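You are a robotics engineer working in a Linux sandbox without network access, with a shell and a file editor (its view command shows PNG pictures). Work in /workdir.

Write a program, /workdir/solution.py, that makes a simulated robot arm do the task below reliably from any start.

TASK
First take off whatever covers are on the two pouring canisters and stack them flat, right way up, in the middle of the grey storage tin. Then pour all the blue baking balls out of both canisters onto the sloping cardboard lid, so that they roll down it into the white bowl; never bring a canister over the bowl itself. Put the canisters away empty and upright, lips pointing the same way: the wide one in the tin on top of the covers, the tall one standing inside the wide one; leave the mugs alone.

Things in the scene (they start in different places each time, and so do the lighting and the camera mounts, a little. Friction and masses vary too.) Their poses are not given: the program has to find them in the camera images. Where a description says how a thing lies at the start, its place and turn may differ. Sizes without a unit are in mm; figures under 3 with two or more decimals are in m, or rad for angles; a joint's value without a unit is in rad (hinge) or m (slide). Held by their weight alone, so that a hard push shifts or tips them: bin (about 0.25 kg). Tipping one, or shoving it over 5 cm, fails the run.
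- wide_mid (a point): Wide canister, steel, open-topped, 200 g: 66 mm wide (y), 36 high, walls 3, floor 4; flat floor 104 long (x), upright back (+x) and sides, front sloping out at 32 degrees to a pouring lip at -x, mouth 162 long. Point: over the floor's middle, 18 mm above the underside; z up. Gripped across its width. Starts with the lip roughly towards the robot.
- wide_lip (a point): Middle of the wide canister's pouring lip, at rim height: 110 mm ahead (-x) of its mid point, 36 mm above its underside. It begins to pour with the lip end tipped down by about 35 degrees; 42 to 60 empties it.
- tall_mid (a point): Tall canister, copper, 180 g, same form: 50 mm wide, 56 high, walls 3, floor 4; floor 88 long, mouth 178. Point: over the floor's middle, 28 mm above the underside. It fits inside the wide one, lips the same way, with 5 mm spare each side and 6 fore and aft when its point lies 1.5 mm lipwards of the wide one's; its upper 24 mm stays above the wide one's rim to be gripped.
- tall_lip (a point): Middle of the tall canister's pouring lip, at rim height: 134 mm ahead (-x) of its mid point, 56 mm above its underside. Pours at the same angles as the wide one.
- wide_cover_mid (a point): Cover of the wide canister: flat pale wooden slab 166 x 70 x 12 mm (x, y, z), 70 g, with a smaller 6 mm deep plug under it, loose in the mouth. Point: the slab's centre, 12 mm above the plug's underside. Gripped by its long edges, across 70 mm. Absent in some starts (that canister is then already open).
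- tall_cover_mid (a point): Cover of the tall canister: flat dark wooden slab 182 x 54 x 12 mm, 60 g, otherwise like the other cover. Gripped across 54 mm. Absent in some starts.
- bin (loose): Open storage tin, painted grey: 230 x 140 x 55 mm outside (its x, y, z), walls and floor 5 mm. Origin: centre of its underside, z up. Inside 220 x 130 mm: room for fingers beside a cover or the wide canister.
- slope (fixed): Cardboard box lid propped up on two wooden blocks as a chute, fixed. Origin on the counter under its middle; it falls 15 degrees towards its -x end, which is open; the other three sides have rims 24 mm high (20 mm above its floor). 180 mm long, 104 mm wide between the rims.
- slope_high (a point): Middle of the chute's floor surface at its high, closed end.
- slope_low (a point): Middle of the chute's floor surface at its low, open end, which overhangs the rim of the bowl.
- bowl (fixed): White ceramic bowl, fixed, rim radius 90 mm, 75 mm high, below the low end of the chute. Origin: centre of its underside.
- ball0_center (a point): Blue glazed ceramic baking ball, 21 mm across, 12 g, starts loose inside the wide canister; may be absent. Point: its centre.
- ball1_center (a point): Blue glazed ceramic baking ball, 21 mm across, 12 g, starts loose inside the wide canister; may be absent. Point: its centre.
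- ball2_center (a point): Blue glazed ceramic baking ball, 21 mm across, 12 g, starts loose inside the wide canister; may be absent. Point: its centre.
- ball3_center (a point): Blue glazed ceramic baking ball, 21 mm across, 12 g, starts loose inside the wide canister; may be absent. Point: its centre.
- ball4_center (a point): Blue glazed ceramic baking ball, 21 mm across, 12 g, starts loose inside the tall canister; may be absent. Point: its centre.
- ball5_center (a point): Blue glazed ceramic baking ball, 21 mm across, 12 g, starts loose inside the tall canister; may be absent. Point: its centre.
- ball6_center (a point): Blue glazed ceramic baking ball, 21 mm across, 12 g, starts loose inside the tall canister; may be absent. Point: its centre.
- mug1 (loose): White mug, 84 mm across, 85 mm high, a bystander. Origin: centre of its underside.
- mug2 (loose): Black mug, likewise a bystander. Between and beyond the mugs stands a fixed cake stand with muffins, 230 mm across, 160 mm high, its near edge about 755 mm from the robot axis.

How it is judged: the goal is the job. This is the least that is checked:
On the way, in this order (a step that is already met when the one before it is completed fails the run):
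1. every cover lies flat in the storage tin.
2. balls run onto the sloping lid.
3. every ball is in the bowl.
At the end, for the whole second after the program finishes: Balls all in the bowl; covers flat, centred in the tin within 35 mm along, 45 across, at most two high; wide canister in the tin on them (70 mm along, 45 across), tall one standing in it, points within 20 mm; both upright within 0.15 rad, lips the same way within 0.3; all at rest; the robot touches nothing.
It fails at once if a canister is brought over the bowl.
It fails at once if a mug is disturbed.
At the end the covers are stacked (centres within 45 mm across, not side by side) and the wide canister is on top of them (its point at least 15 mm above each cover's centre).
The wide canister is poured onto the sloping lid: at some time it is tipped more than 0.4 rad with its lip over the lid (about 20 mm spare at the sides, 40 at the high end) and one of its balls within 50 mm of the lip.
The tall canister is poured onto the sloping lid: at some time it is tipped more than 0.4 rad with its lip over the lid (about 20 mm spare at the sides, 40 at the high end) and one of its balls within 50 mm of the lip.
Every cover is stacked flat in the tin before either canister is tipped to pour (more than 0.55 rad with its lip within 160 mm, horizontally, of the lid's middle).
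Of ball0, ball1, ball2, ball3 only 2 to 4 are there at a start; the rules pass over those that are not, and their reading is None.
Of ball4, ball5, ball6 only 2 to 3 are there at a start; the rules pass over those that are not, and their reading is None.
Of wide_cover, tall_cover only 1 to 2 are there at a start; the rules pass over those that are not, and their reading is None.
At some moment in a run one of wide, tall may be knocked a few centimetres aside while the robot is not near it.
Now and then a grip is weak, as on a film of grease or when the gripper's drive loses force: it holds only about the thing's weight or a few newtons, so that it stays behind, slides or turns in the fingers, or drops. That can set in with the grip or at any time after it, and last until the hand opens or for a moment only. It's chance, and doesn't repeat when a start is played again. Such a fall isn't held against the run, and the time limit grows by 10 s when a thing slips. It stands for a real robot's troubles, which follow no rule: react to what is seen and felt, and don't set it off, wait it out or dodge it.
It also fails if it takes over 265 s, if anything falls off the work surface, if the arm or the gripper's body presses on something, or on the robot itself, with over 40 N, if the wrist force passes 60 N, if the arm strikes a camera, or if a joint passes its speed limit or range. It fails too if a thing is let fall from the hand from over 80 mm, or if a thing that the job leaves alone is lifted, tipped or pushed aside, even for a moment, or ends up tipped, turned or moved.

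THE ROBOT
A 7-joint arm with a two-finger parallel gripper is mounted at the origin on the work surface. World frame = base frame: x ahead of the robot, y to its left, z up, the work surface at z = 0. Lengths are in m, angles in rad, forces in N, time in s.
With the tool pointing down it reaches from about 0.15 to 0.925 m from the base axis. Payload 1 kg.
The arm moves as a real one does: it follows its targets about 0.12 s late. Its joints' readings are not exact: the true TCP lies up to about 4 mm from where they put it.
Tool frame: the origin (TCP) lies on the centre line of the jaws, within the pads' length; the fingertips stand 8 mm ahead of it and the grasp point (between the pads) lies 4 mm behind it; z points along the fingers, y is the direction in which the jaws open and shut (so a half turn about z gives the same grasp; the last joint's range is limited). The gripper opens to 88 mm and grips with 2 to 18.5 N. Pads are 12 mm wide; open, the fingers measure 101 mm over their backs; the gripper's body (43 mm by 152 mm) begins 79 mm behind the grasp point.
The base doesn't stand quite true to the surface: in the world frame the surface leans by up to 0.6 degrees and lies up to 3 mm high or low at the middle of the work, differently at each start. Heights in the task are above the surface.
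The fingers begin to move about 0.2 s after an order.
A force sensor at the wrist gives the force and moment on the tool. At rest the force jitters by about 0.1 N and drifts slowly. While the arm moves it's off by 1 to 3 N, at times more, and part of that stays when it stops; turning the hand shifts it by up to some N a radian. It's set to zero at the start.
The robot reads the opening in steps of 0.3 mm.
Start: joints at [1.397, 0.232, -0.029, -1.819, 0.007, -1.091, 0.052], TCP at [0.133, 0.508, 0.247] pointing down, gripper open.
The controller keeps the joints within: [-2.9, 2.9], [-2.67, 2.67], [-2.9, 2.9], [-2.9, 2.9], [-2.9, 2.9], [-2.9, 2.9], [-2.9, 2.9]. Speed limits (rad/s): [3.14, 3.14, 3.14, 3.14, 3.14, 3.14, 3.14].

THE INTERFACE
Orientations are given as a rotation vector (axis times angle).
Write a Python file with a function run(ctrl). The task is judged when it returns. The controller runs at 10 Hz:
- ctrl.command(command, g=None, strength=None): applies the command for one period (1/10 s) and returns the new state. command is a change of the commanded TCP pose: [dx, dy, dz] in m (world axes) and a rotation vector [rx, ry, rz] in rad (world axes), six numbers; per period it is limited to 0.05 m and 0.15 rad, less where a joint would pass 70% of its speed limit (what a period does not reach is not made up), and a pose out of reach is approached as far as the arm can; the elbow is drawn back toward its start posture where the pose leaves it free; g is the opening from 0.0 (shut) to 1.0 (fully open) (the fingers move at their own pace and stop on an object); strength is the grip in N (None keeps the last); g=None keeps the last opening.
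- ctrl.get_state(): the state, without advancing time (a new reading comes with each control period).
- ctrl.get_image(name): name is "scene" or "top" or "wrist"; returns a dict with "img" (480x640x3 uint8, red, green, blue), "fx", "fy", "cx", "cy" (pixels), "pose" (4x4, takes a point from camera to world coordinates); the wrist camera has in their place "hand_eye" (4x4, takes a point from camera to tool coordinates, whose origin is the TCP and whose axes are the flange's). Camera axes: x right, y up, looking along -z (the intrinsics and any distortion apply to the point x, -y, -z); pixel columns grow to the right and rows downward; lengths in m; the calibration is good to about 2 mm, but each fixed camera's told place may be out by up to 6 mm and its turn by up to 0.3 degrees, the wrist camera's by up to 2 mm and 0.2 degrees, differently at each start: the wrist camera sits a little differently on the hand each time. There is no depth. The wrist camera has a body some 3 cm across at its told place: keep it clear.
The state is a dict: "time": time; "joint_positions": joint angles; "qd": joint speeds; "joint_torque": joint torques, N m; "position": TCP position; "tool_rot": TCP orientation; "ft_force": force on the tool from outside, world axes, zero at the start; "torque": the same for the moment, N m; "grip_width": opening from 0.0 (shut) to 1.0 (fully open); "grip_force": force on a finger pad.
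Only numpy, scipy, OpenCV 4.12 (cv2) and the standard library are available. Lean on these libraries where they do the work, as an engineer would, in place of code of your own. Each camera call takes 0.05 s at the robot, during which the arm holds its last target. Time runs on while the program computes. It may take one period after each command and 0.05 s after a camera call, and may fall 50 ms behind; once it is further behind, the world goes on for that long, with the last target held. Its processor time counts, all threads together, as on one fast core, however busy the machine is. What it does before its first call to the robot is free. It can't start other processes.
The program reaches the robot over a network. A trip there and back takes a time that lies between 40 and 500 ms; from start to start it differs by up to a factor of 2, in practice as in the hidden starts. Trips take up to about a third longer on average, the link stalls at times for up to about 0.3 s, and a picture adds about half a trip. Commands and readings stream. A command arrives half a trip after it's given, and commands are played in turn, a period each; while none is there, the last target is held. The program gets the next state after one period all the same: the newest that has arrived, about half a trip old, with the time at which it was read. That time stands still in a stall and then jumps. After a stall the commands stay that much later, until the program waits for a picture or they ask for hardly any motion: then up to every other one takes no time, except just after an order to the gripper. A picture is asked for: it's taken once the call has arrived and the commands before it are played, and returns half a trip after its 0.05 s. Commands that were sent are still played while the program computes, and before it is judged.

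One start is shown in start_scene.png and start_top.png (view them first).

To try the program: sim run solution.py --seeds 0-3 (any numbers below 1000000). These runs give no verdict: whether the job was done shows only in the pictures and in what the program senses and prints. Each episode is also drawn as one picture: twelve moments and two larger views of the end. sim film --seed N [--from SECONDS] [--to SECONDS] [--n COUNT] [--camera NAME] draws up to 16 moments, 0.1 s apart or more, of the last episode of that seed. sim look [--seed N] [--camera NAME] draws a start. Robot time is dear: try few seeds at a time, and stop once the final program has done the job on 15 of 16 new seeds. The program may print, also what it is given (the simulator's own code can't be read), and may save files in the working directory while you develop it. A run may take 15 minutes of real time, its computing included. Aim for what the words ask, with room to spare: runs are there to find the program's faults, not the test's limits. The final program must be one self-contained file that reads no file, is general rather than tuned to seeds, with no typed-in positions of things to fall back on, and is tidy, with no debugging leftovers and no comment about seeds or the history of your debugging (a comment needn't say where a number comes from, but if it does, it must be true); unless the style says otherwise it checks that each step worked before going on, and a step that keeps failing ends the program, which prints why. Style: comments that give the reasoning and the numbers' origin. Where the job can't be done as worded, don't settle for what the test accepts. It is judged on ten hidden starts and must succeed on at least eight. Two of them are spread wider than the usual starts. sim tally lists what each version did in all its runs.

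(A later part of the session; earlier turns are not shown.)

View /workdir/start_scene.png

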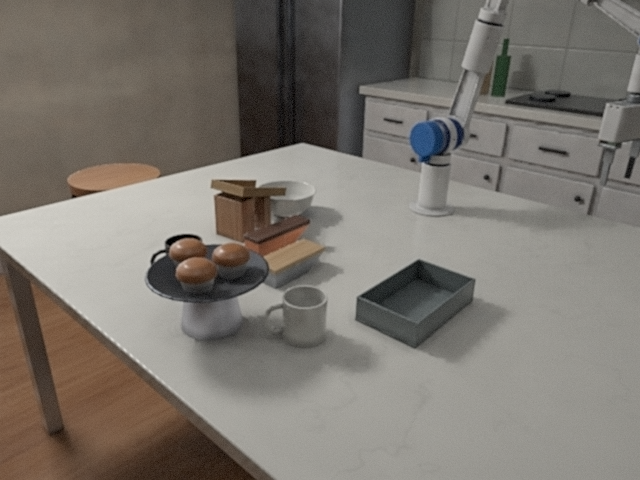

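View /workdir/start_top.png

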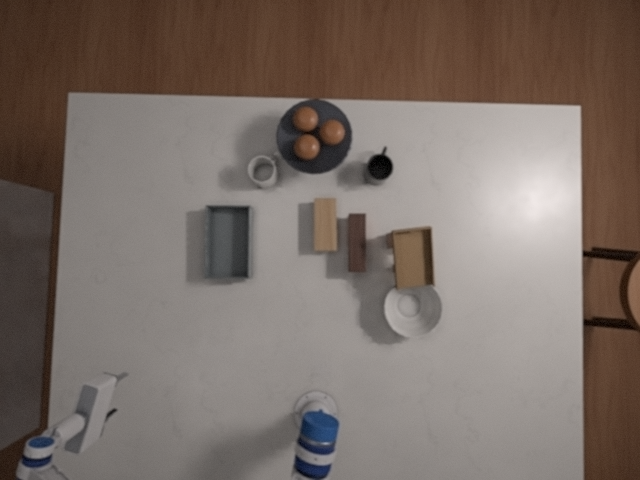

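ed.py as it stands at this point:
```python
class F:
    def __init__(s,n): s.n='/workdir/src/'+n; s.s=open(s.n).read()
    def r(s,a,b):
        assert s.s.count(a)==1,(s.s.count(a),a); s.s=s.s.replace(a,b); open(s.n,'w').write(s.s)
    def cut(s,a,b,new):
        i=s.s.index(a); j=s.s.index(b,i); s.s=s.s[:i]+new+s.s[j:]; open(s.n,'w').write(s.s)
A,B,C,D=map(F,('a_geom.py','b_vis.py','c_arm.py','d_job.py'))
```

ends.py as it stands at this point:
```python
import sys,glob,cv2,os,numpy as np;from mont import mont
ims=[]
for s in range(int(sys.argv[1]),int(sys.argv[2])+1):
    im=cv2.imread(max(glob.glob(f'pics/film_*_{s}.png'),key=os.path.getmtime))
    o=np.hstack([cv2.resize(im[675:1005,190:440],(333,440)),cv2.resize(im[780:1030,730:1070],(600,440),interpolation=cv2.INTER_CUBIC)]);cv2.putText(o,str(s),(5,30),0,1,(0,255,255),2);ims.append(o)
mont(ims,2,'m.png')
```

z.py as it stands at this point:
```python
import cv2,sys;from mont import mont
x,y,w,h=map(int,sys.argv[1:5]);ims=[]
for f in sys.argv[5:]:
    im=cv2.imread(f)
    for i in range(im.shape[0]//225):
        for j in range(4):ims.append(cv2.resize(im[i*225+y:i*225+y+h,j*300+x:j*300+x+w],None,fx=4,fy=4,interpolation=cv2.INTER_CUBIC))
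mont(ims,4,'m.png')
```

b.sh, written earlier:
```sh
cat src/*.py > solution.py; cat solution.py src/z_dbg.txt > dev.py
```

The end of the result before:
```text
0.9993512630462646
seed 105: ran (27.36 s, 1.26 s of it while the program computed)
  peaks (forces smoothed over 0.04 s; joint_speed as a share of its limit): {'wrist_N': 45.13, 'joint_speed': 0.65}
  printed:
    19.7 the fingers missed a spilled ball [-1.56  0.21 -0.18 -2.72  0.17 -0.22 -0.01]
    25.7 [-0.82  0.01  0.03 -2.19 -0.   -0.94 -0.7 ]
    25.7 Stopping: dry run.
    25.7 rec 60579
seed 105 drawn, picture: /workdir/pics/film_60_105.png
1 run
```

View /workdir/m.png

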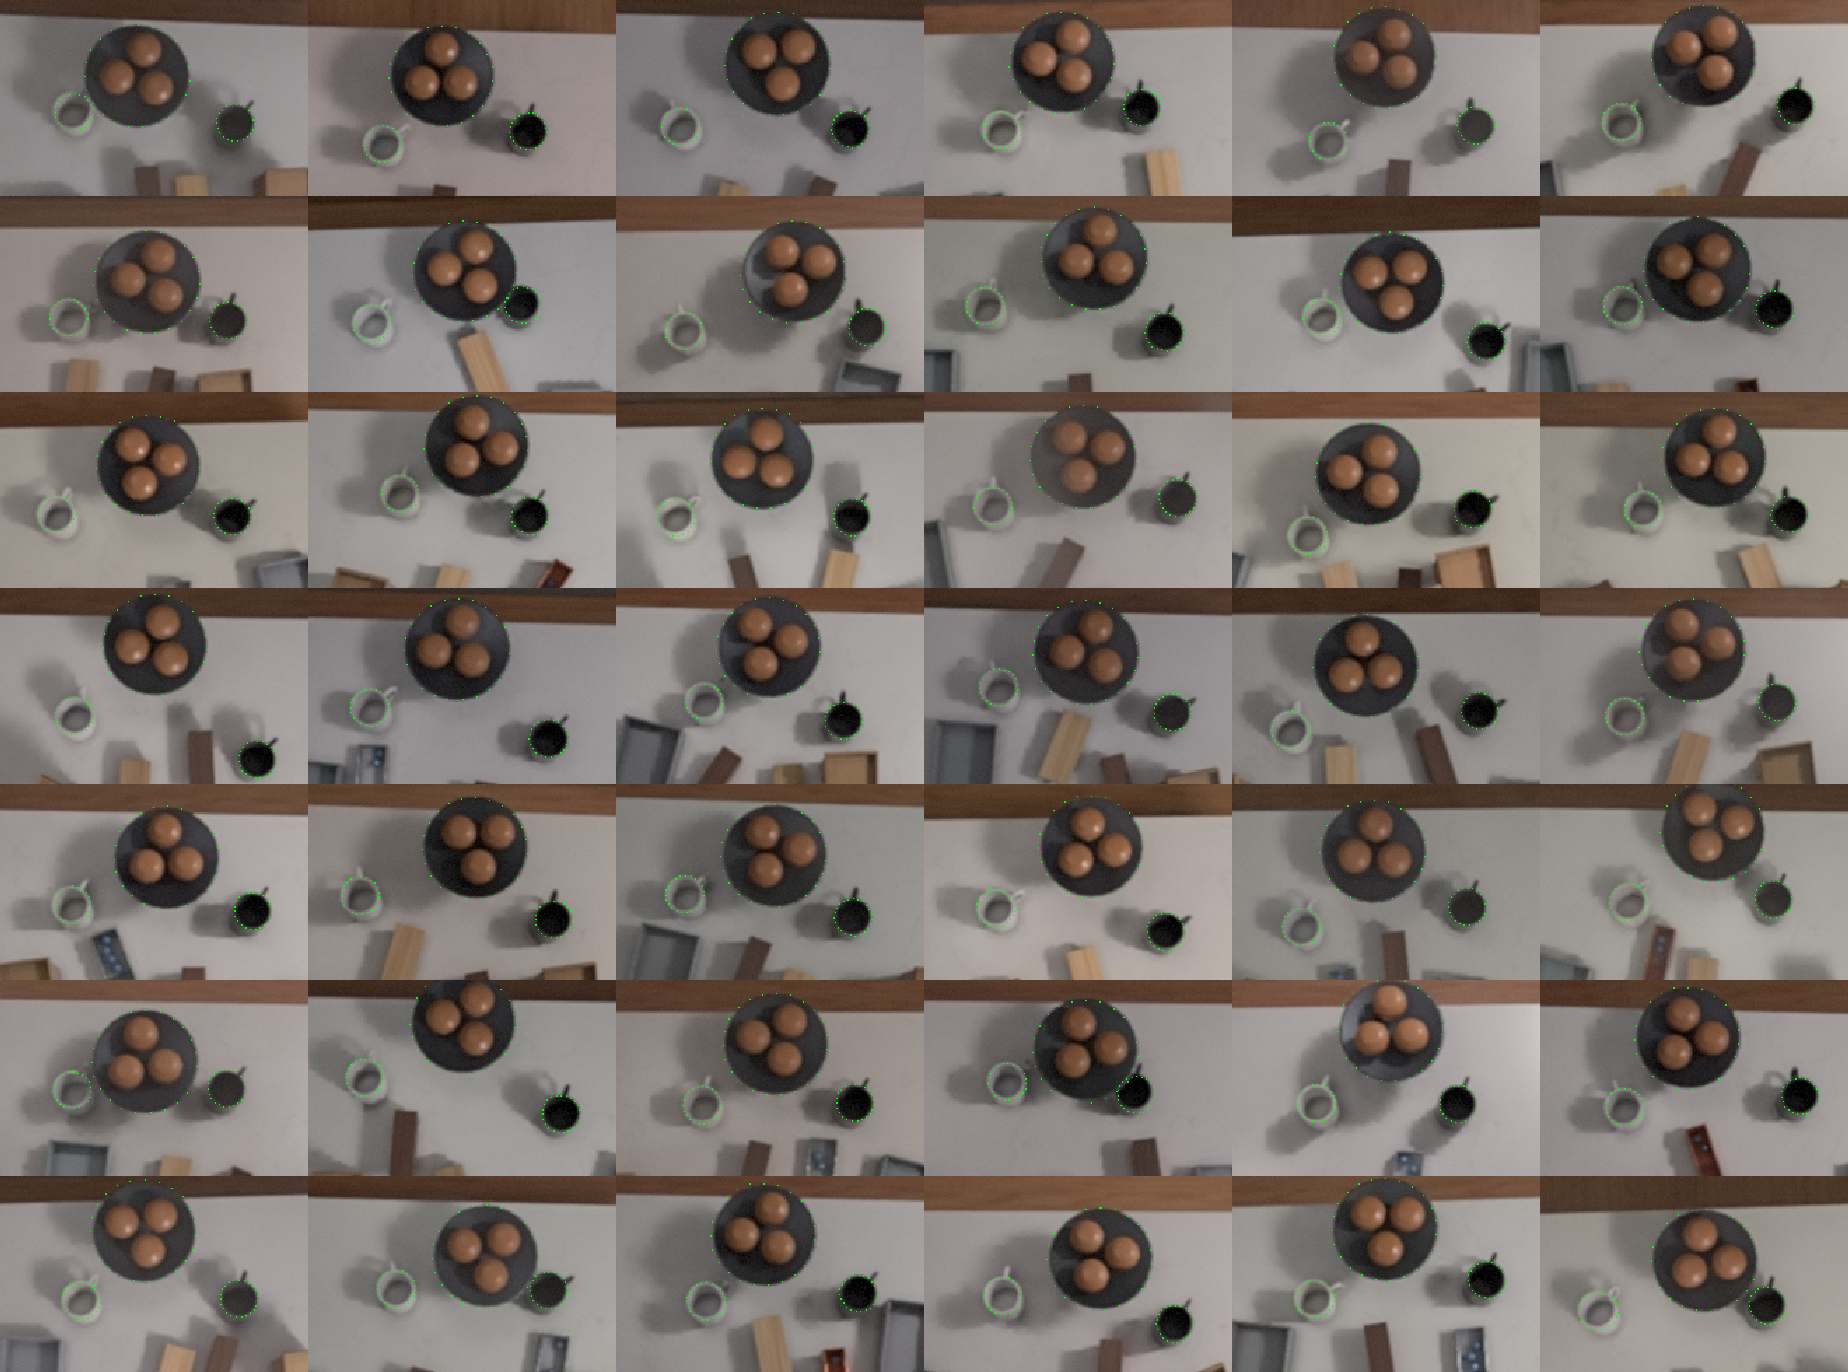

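```bash
cd /workdir; python3 - <<'E'
from ed import *
D.r("8 mm: feel for it.\n","8 mm: feel for it, and the\n        # more slowly the nearer the base, where the arm is much stiffer.\n")
D.r("speed=0.005)","speed=0.008 * norm(ball[:2]))")
D.r("# The arm yields about 1 mm to 4 N (measured), so at 6 mm/s even a slow link stays under 25 N.","# Out here the arm yields about 1 mm to 4 N (measured): at 6 mm/s, a second's delay is 24 N.")
D.r("return np.min([self.outside_bowl(points), self.outside_stand(points), CHUTE","return np.min([self.outside_bowl(points), self.outside_stand(points),\n                       CHUTE")
E
sh b.sh; md5sum solution.py; sim run solution.py --seeds 200-203 | grep -v drawn;  sim run solution.py --seeds 204-207 | grep -v drawn; python3 ends.py 200 207
```

View /workdir/m.png

```text
9efaf8dde937b0458df18a805e44328b  solution.py
seed 200: ran (138.73 s, 13.39 s of it while the program computed)
  peaks (forces smoothed over 0.04 s; joint_speed as a share of its limit): {'wrist_N': 7.75, 'joint_speed': 0.44}
  printed:
    Pulling the tall canister clear.
    Done: 6 balls in the bowl; in the tin: tall cover, wide canister, tall canister
seed 201: ran (142.74 s, 15.89 s of it while the program computed)
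  peaks (forces smoothed over 0.04 s; joint_speed as a share of its limit): {'wrist_N': 11.09, 'joint_speed': 0.33}
  printed:
    Done: 6 balls in the bowl; in the tin: tall cover, wide cover, wide canister, tall canister
seed 202: ran (116.92 s, 13.61 s of it while the program computed)
  peaks (forces smoothed over 0.04 s; joint_speed as a share of its limit): {'wrist_N': 10.69, 'joint_speed': 0.4}
  printed:
    Done: 6 balls in the bowl; in the tin: tall cover, wide canister, tall canister
seed 203: ran (142.73 s, 13.88 s of it while the program computed)
  peaks (forces smoothed over 0.04 s; joint_speed as a share of its limit): {'wrist_N': 16.95, 'joint_speed': 0.36}
  printed:
    Done: 5 balls in the bowl; in the tin: tall cover, wide cover, wide canister, tall canister
4 run
seed 204: ran (185.52 s, 23.78 s of it while the program computed)
  peaks (forces smoothed over 0.04 s; joint_speed as a share of its limit): {'wrist_N': 6.2, 'joint_speed': 0.33}
  printed:
    Trouble: the grip on the tall cover is weak.
    Trouble: the grip on the tall cover is weak.
    Trouble: the grip on the tall cover is weak.
    Done: 5 balls in the bowl; in the tin: tall cover, wide cover, wide canister, tall canister
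seed 205: ran (139.66 s, 14.37 s of it while the program computed)
  peaks (forces smoothed over 0.04 s; joint_speed as a share of its limit): {'wrist_N': 10.26, 'joint_speed': 0.3}
  printed:
    Done: 6 balls in the bowl; in the tin: tall cover, wide cover, wide canister, tall canister
seed 206: ran (137.74 s, 15.09 s of it while the program computed)
  peaks (forces smoothed over 0.04 s; joint_speed as a share of its limit): {'wrist_N': 7.78, 'joint_speed': 0.37}
  printed:
    Pulling the tall canister clear.
    Done: 5 balls in the bowl; in the tin: wide cover, wide canister, tall canister
seed 207: ran (145.56 s, 15.59 s of it while the program computed)
  peaks (forces smoothed over 0.04 s; joint_speed as a share of its limit): {'wrist_N': 7.5, 'joint_speed': 0.3}
  printed:
    Done: 7 balls in the bowl; in the tin: tall cover, wide cover, wide canister, tall canister
4 run
```

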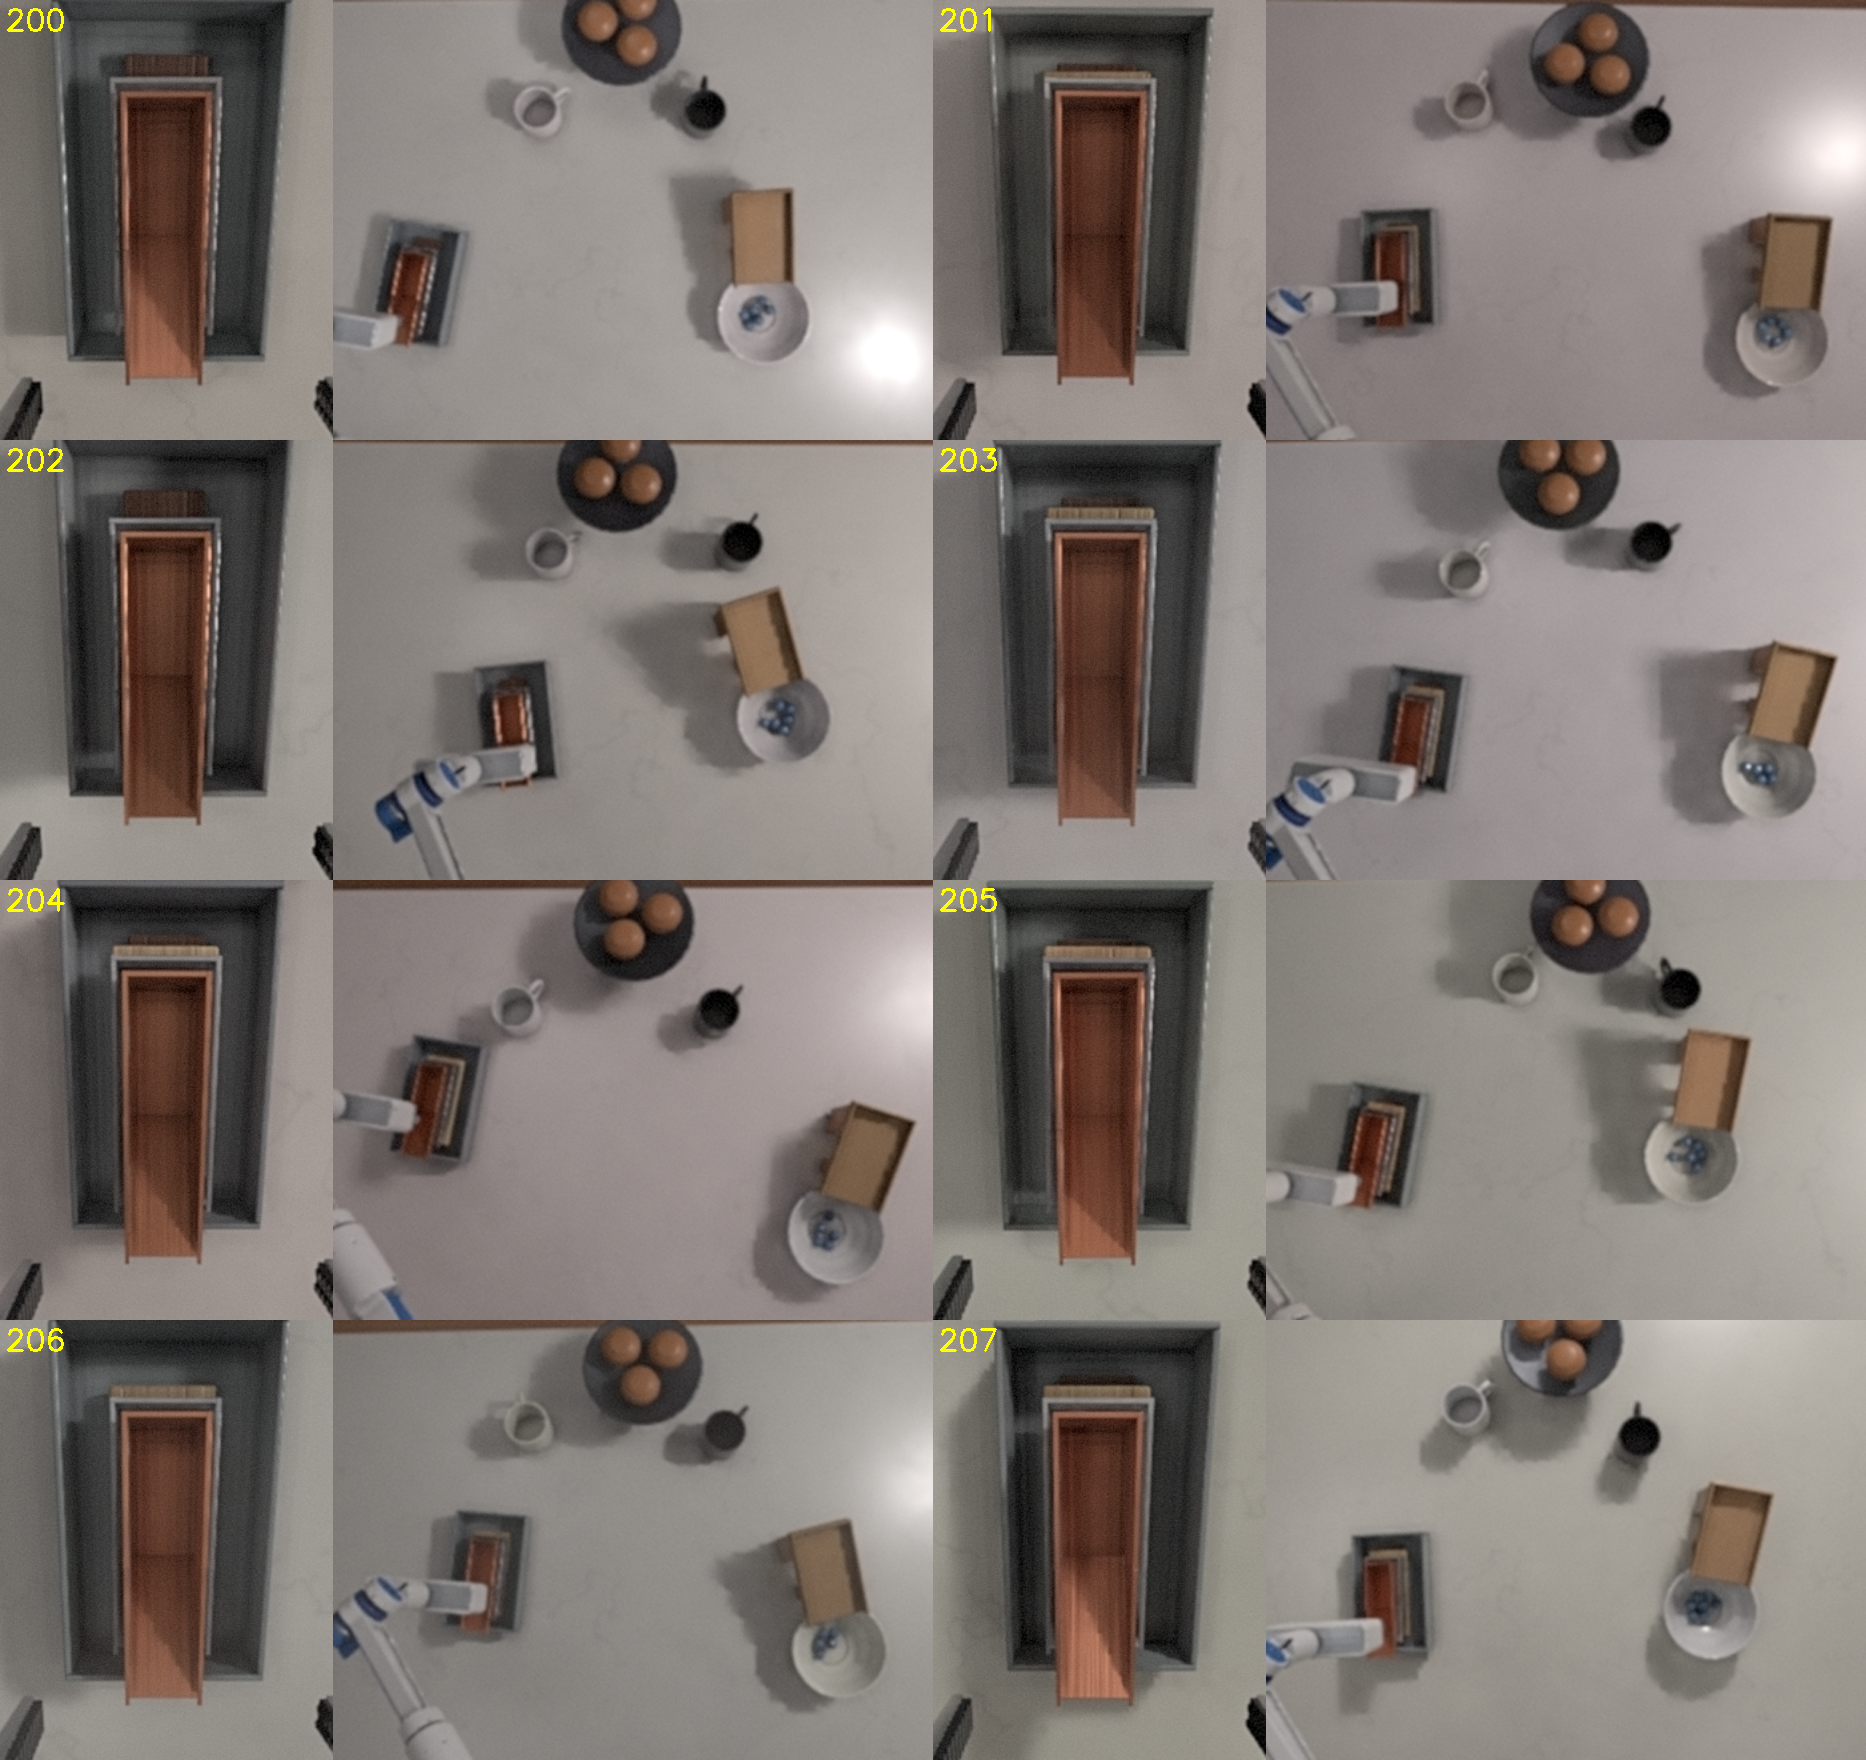

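```bash
cd /workdir; cp $(sim film --seed 204 --from 16 --to 76 --n 16 --camera wrist | sed 's/.*: //') a.png; sim run solution.py --seeds 208-211 | grep -v drawn;  sim run solution.py --seeds 212-215 | grep -v drawn; python3 ends.py 208 215
```

View /workdir/a.png

View /workdir/m.png

```text
seed 208: ran (70.43 s, 21.53 s of it while the program computed)
  peaks (forces smoothed over 0.04 s; joint_speed as a share of its limit): {'wrist_N': 9.17, 'joint_speed': 0.43}
  printed:
    Trouble: there is no room for the hand at the wide canister.
    Trouble: there is no room for the hand at the wide canister.
    Trouble: there is no room for the hand at the wide canister.
    Trouble: there is no room for the hand at the wide canister.
    Stopping: it keeps going wrong: there is no room for the hand at the wide canister.
seed 209: ran (136.42 s, 14.78 s of it while the program computed)
  peaks (forces smoothed over 0.04 s; joint_speed as a share of its limit): {'wrist_N': 8.09, 'joint_speed': 0.33}
  printed:
    Done: 6 balls in the bowl; in the tin: tall cover, wide cover, wide canister, tall canister
seed 210: ran (127.62 s, 15.99 s of it while the program computed)
  peaks (forces smoothed over 0.04 s; joint_speed as a share of its limit): {'wrist_N': 7.08, 'joint_speed': 0.28}
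  printed:
    Done: 4 balls in the bowl; in the tin: wide cover, wide canister, tall canister
seed 211: ran (140.98 s, 18.71 s of it while the program computed)
  peaks (forces smoothed over 0.04 s; joint_speed as a share of its limit): {'wrist_N': 8.03, 'joint_speed': 0.36}
  printed:
    Trouble: the grip on the wide canister is weak.
    Done: 5 balls in the bowl; in the tin: tall cover, wide canister, tall canister
4 run
seed 212: ran (135.43 s, 14.77 s of it while the program computed)
  peaks (forces smoothed over 0.04 s; joint_speed as a share of its limit): {'wrist_N': 10.39, 'joint_speed': 0.33}
  printed:
    Done: 5 balls in the bowl; in the tin: tall cover, wide cover, wide canister, tall canister
seed 213: ran (140.83 s, 14.6 s of it while the program computed)
  peaks (forces smoothed over 0.04 s; joint_speed as a share of its limit): {'wrist_N': 7.94, 'joint_speed': 0.31}
  printed:
    Done: 6 balls in the bowl; in the tin: tall cover, wide cover, wide canister, tall canister
seed 214: ran (152.7 s, 20.1 s of it while the program computed)
  peaks (forces smoothed over 0.04 s; joint_speed as a share of its limit): {'wrist_N': 6.59, 'joint_speed': 0.38}
  printed:
    Trouble: the grip on the wide cover is weak.
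    Trouble: the grip on the tall canister is weak.
    Done: 6 balls in the bowl; in the tin: wide cover, wide canister, tall canister
seed 215: ran (148.59 s, 16.37 s of it while the program computed)
  peaks (forces smoothed over 0.04 s; joint_speed as a share of its limit): {'wrist_N': 5.75, 'joint_speed': 0.32}
  printed:
    Done: 6 balls in the bowl; in the tin: tall cover, wide cover, wide canister, tall canister
4 run
```

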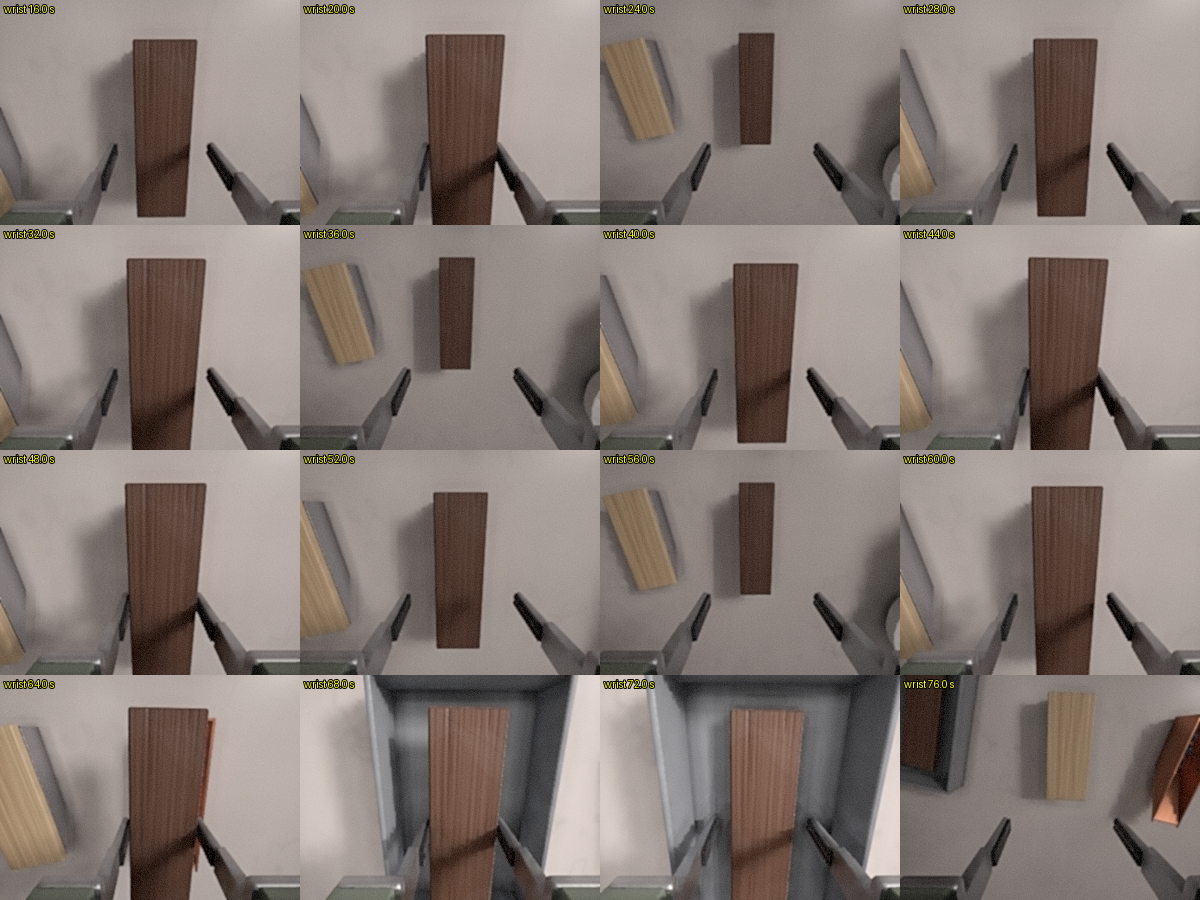

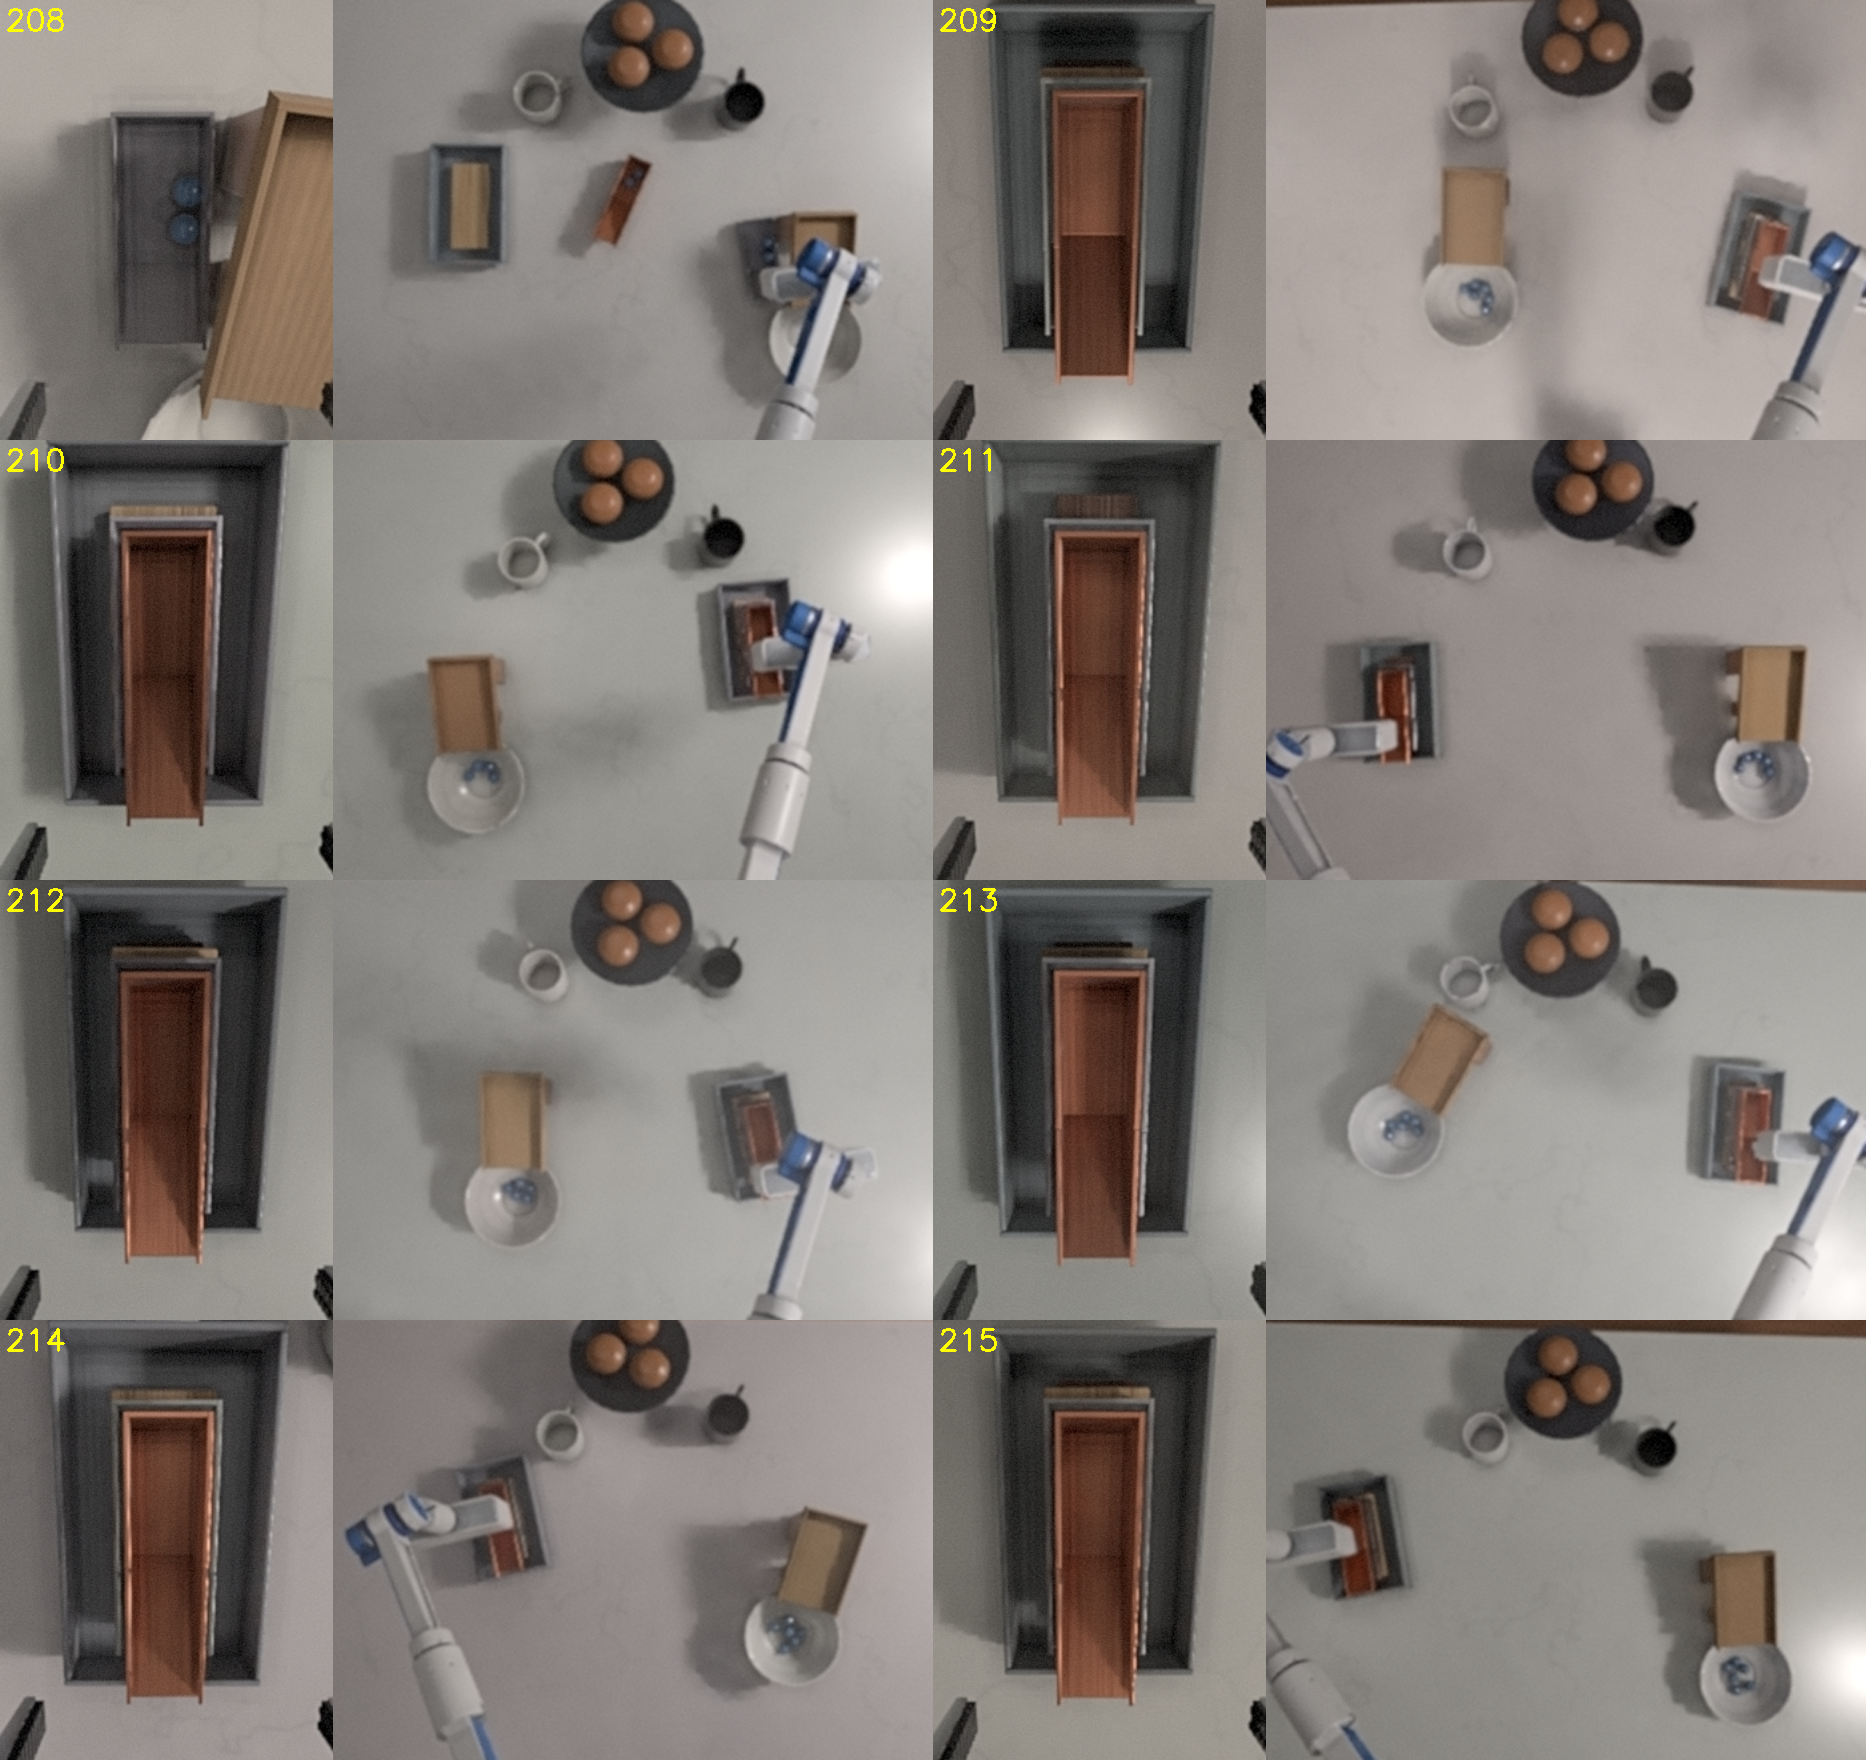

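```bash
cd /workdir; cp $(sim film --seed 208 --from 0 --to 44 --n 12 --camera top | sed 's/.*: //') a.png; md5sum solution.py; grep -n -i "dbg\|seed\|pickle\|open(" solution.py; grep -n "print(" solution.py; wc -l solution.py; sim tally | tail -8
```

View /workdir/a.png

```text
9efaf8dde937b0458df18a805e44328b  solution.py
1004:        print(f"Pulling the {canister.name} clear.")
1314:                print(f"Trouble: {why}.")
1327:        print(f"Stopping: {why}.")
1329:        print(f"Done: {sum(job.balls.values())} balls in the bowl; in the tin:",
1330 solution.py
version 18, dev_b.py: 1 runs, on seeds 14; peak wrist force 7 N, highest fall 145 mm, largest shift of a thing to be left alone 0 mm
version 19, dev_b.py: 1 runs, on seeds 14; peak wrist force 5 N, highest fall 621 mm, largest shift of a thing to be left alone 0 mm
version 20, dev.py: 3 runs, on seeds 21,34,45; peak wrist force 9 N, highest fall 106 mm, largest shift of a thing to be left alone 0 mm
version 21, solution.py: 10 runs, on seeds 100-109; peak wrist force 61 N, highest fall 122 mm, largest shift of a thing to be left alone 0 mm
version 22, dev.py: 3 runs, on seeds 105-106,108; peak wrist force 8 N, highest fall 131 mm, largest shift of a thing to be left alone 0 mm
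version 23, dev_t.py: 2 runs, on seeds 1,105; peak wrist force 57 N, highest fall 0 mm, largest shift of a thing to be left alone 0 mm
version 24, dev_t.py: 1 runs, on seeds 105; peak wrist force 45 N, highest fall 2 mm, largest shift of a thing to be left alone 0 mm
version 25, solution.py as it stands: 16 runs, on seeds 200-215; peak wrist force 17 N, highest fall 142 mm, largest shift of a thing to be left alone 0 mm
```

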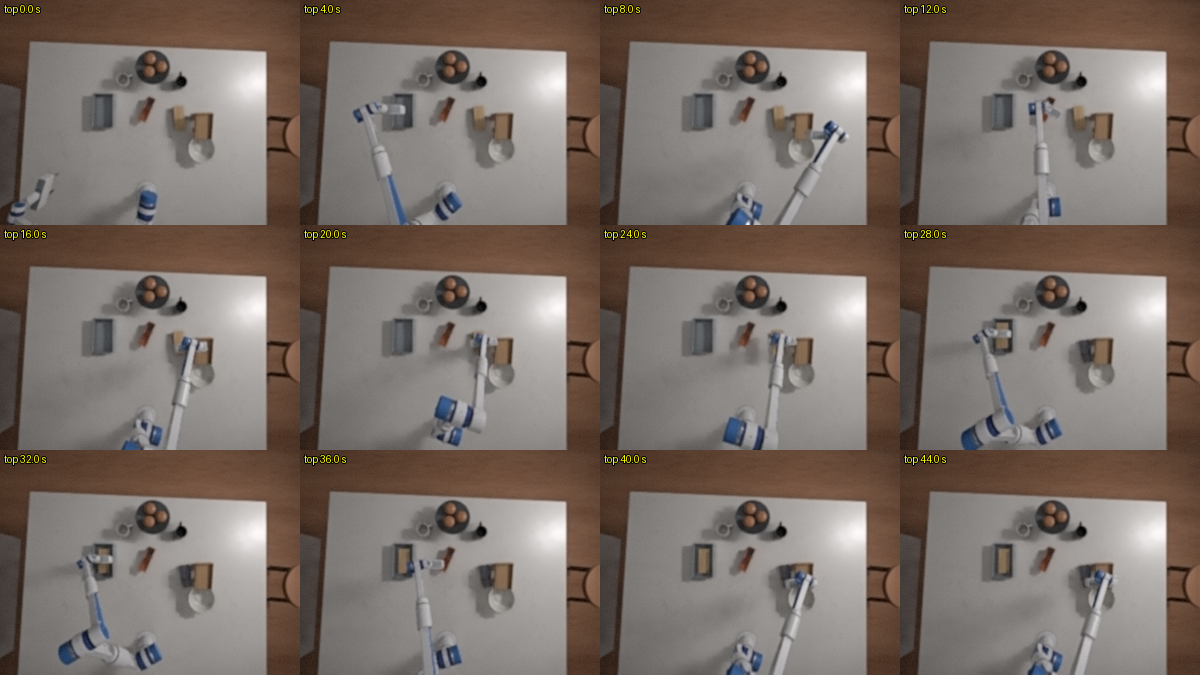

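```bash
cd /workdir; sim tally | sed 's/, largest shift of a thing to be left alone/ | shift/'; sim tally --help
```

```text
versions 1-13: 30 runs
version 14, dev_b.py: 1 runs, on seeds 1; peak wrist force 9 N, highest fall 38 mm | shift 0 mm
version 15, dev_b.py: 1 runs, on seeds 1; peak wrist force 9 N, highest fall 83 mm | shift 0 mm
version 16, dev.py: 4 runs, on seeds 2,12,16,36; peak wrist force 15 N, highest fall 114 mm | shift 0 mm
version 17, dev_b.py: 3 runs, on seeds 4,9,14; peak wrist force 24 N, highest fall 551 mm | shift 0 mm
version 18, dev_b.py: 1 runs, on seeds 14; peak wrist force 7 N, highest fall 145 mm | shift 0 mm
version 19, dev_b.py: 1 runs, on seeds 14; peak wrist force 5 N, highest fall 621 mm | shift 0 mm
version 20, dev.py: 3 runs, on seeds 21,34,45; peak wrist force 9 N, highest fall 106 mm | shift 0 mm
version 21, solution.py: 10 runs, on seeds 100-109; peak wrist force 61 N, highest fall 122 mm | shift 0 mm
version 22, dev.py: 3 runs, on seeds 105-106,108; peak wrist force 8 N, highest fall 131 mm | shift 0 mm
version 23, dev_t.py: 2 runs, on seeds 1,105; peak wrist force 57 N, highest fall 0 mm | shift 0 mm
version 24, dev_t.py: 1 runs, on seeds 105; peak wrist force 45 N, highest fall 2 mm | shift 0 mm
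version 25, solution.py as it stands: 16 runs, on seeds 200-215; peak wrist force 17 N, highest fall 142 mm | shift 0 mm
usage: sim tally [-h] [program]

positional arguments:
  program

options:
  -h, --help  show this help message and exit
```

```bash
cd /workdir; f(){ cp $(sim film "${@:2}" | sed 's/.*: //') $1; }; f a.png --seed 106 --from 99.6 --to 101.1 --n 16 --camera scene; f b.png --seed 106 --from 101.2 --to 102.7 --n 16 --camera scene; python3 z.py 170 95 110 55 a.png b.png
```

View /workdir/m.png

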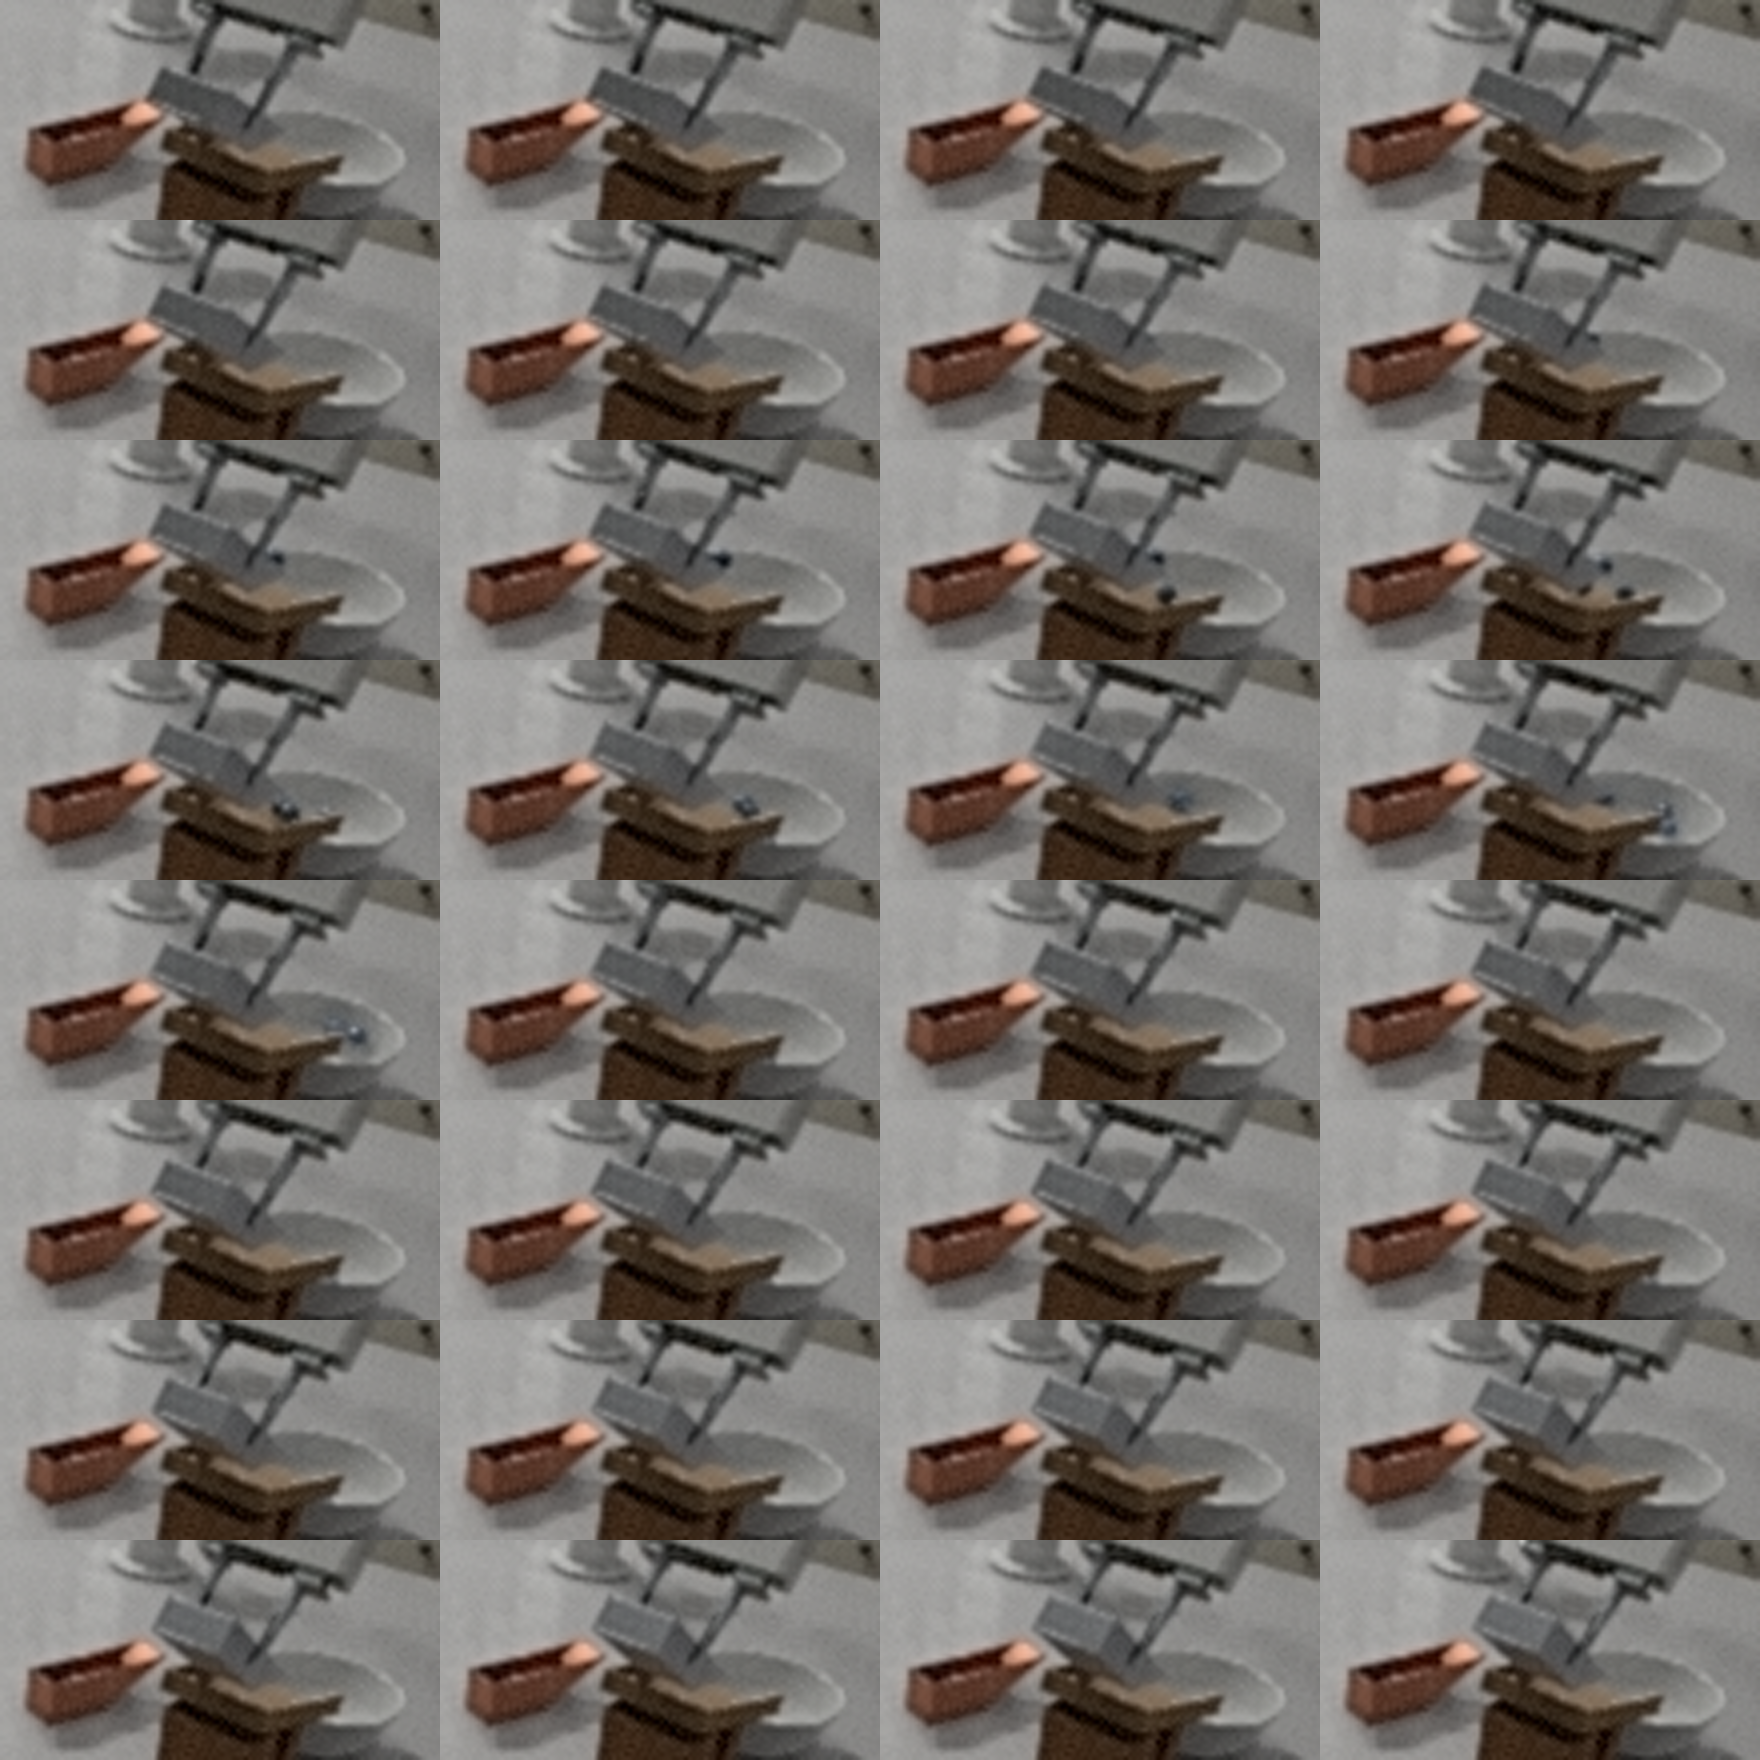

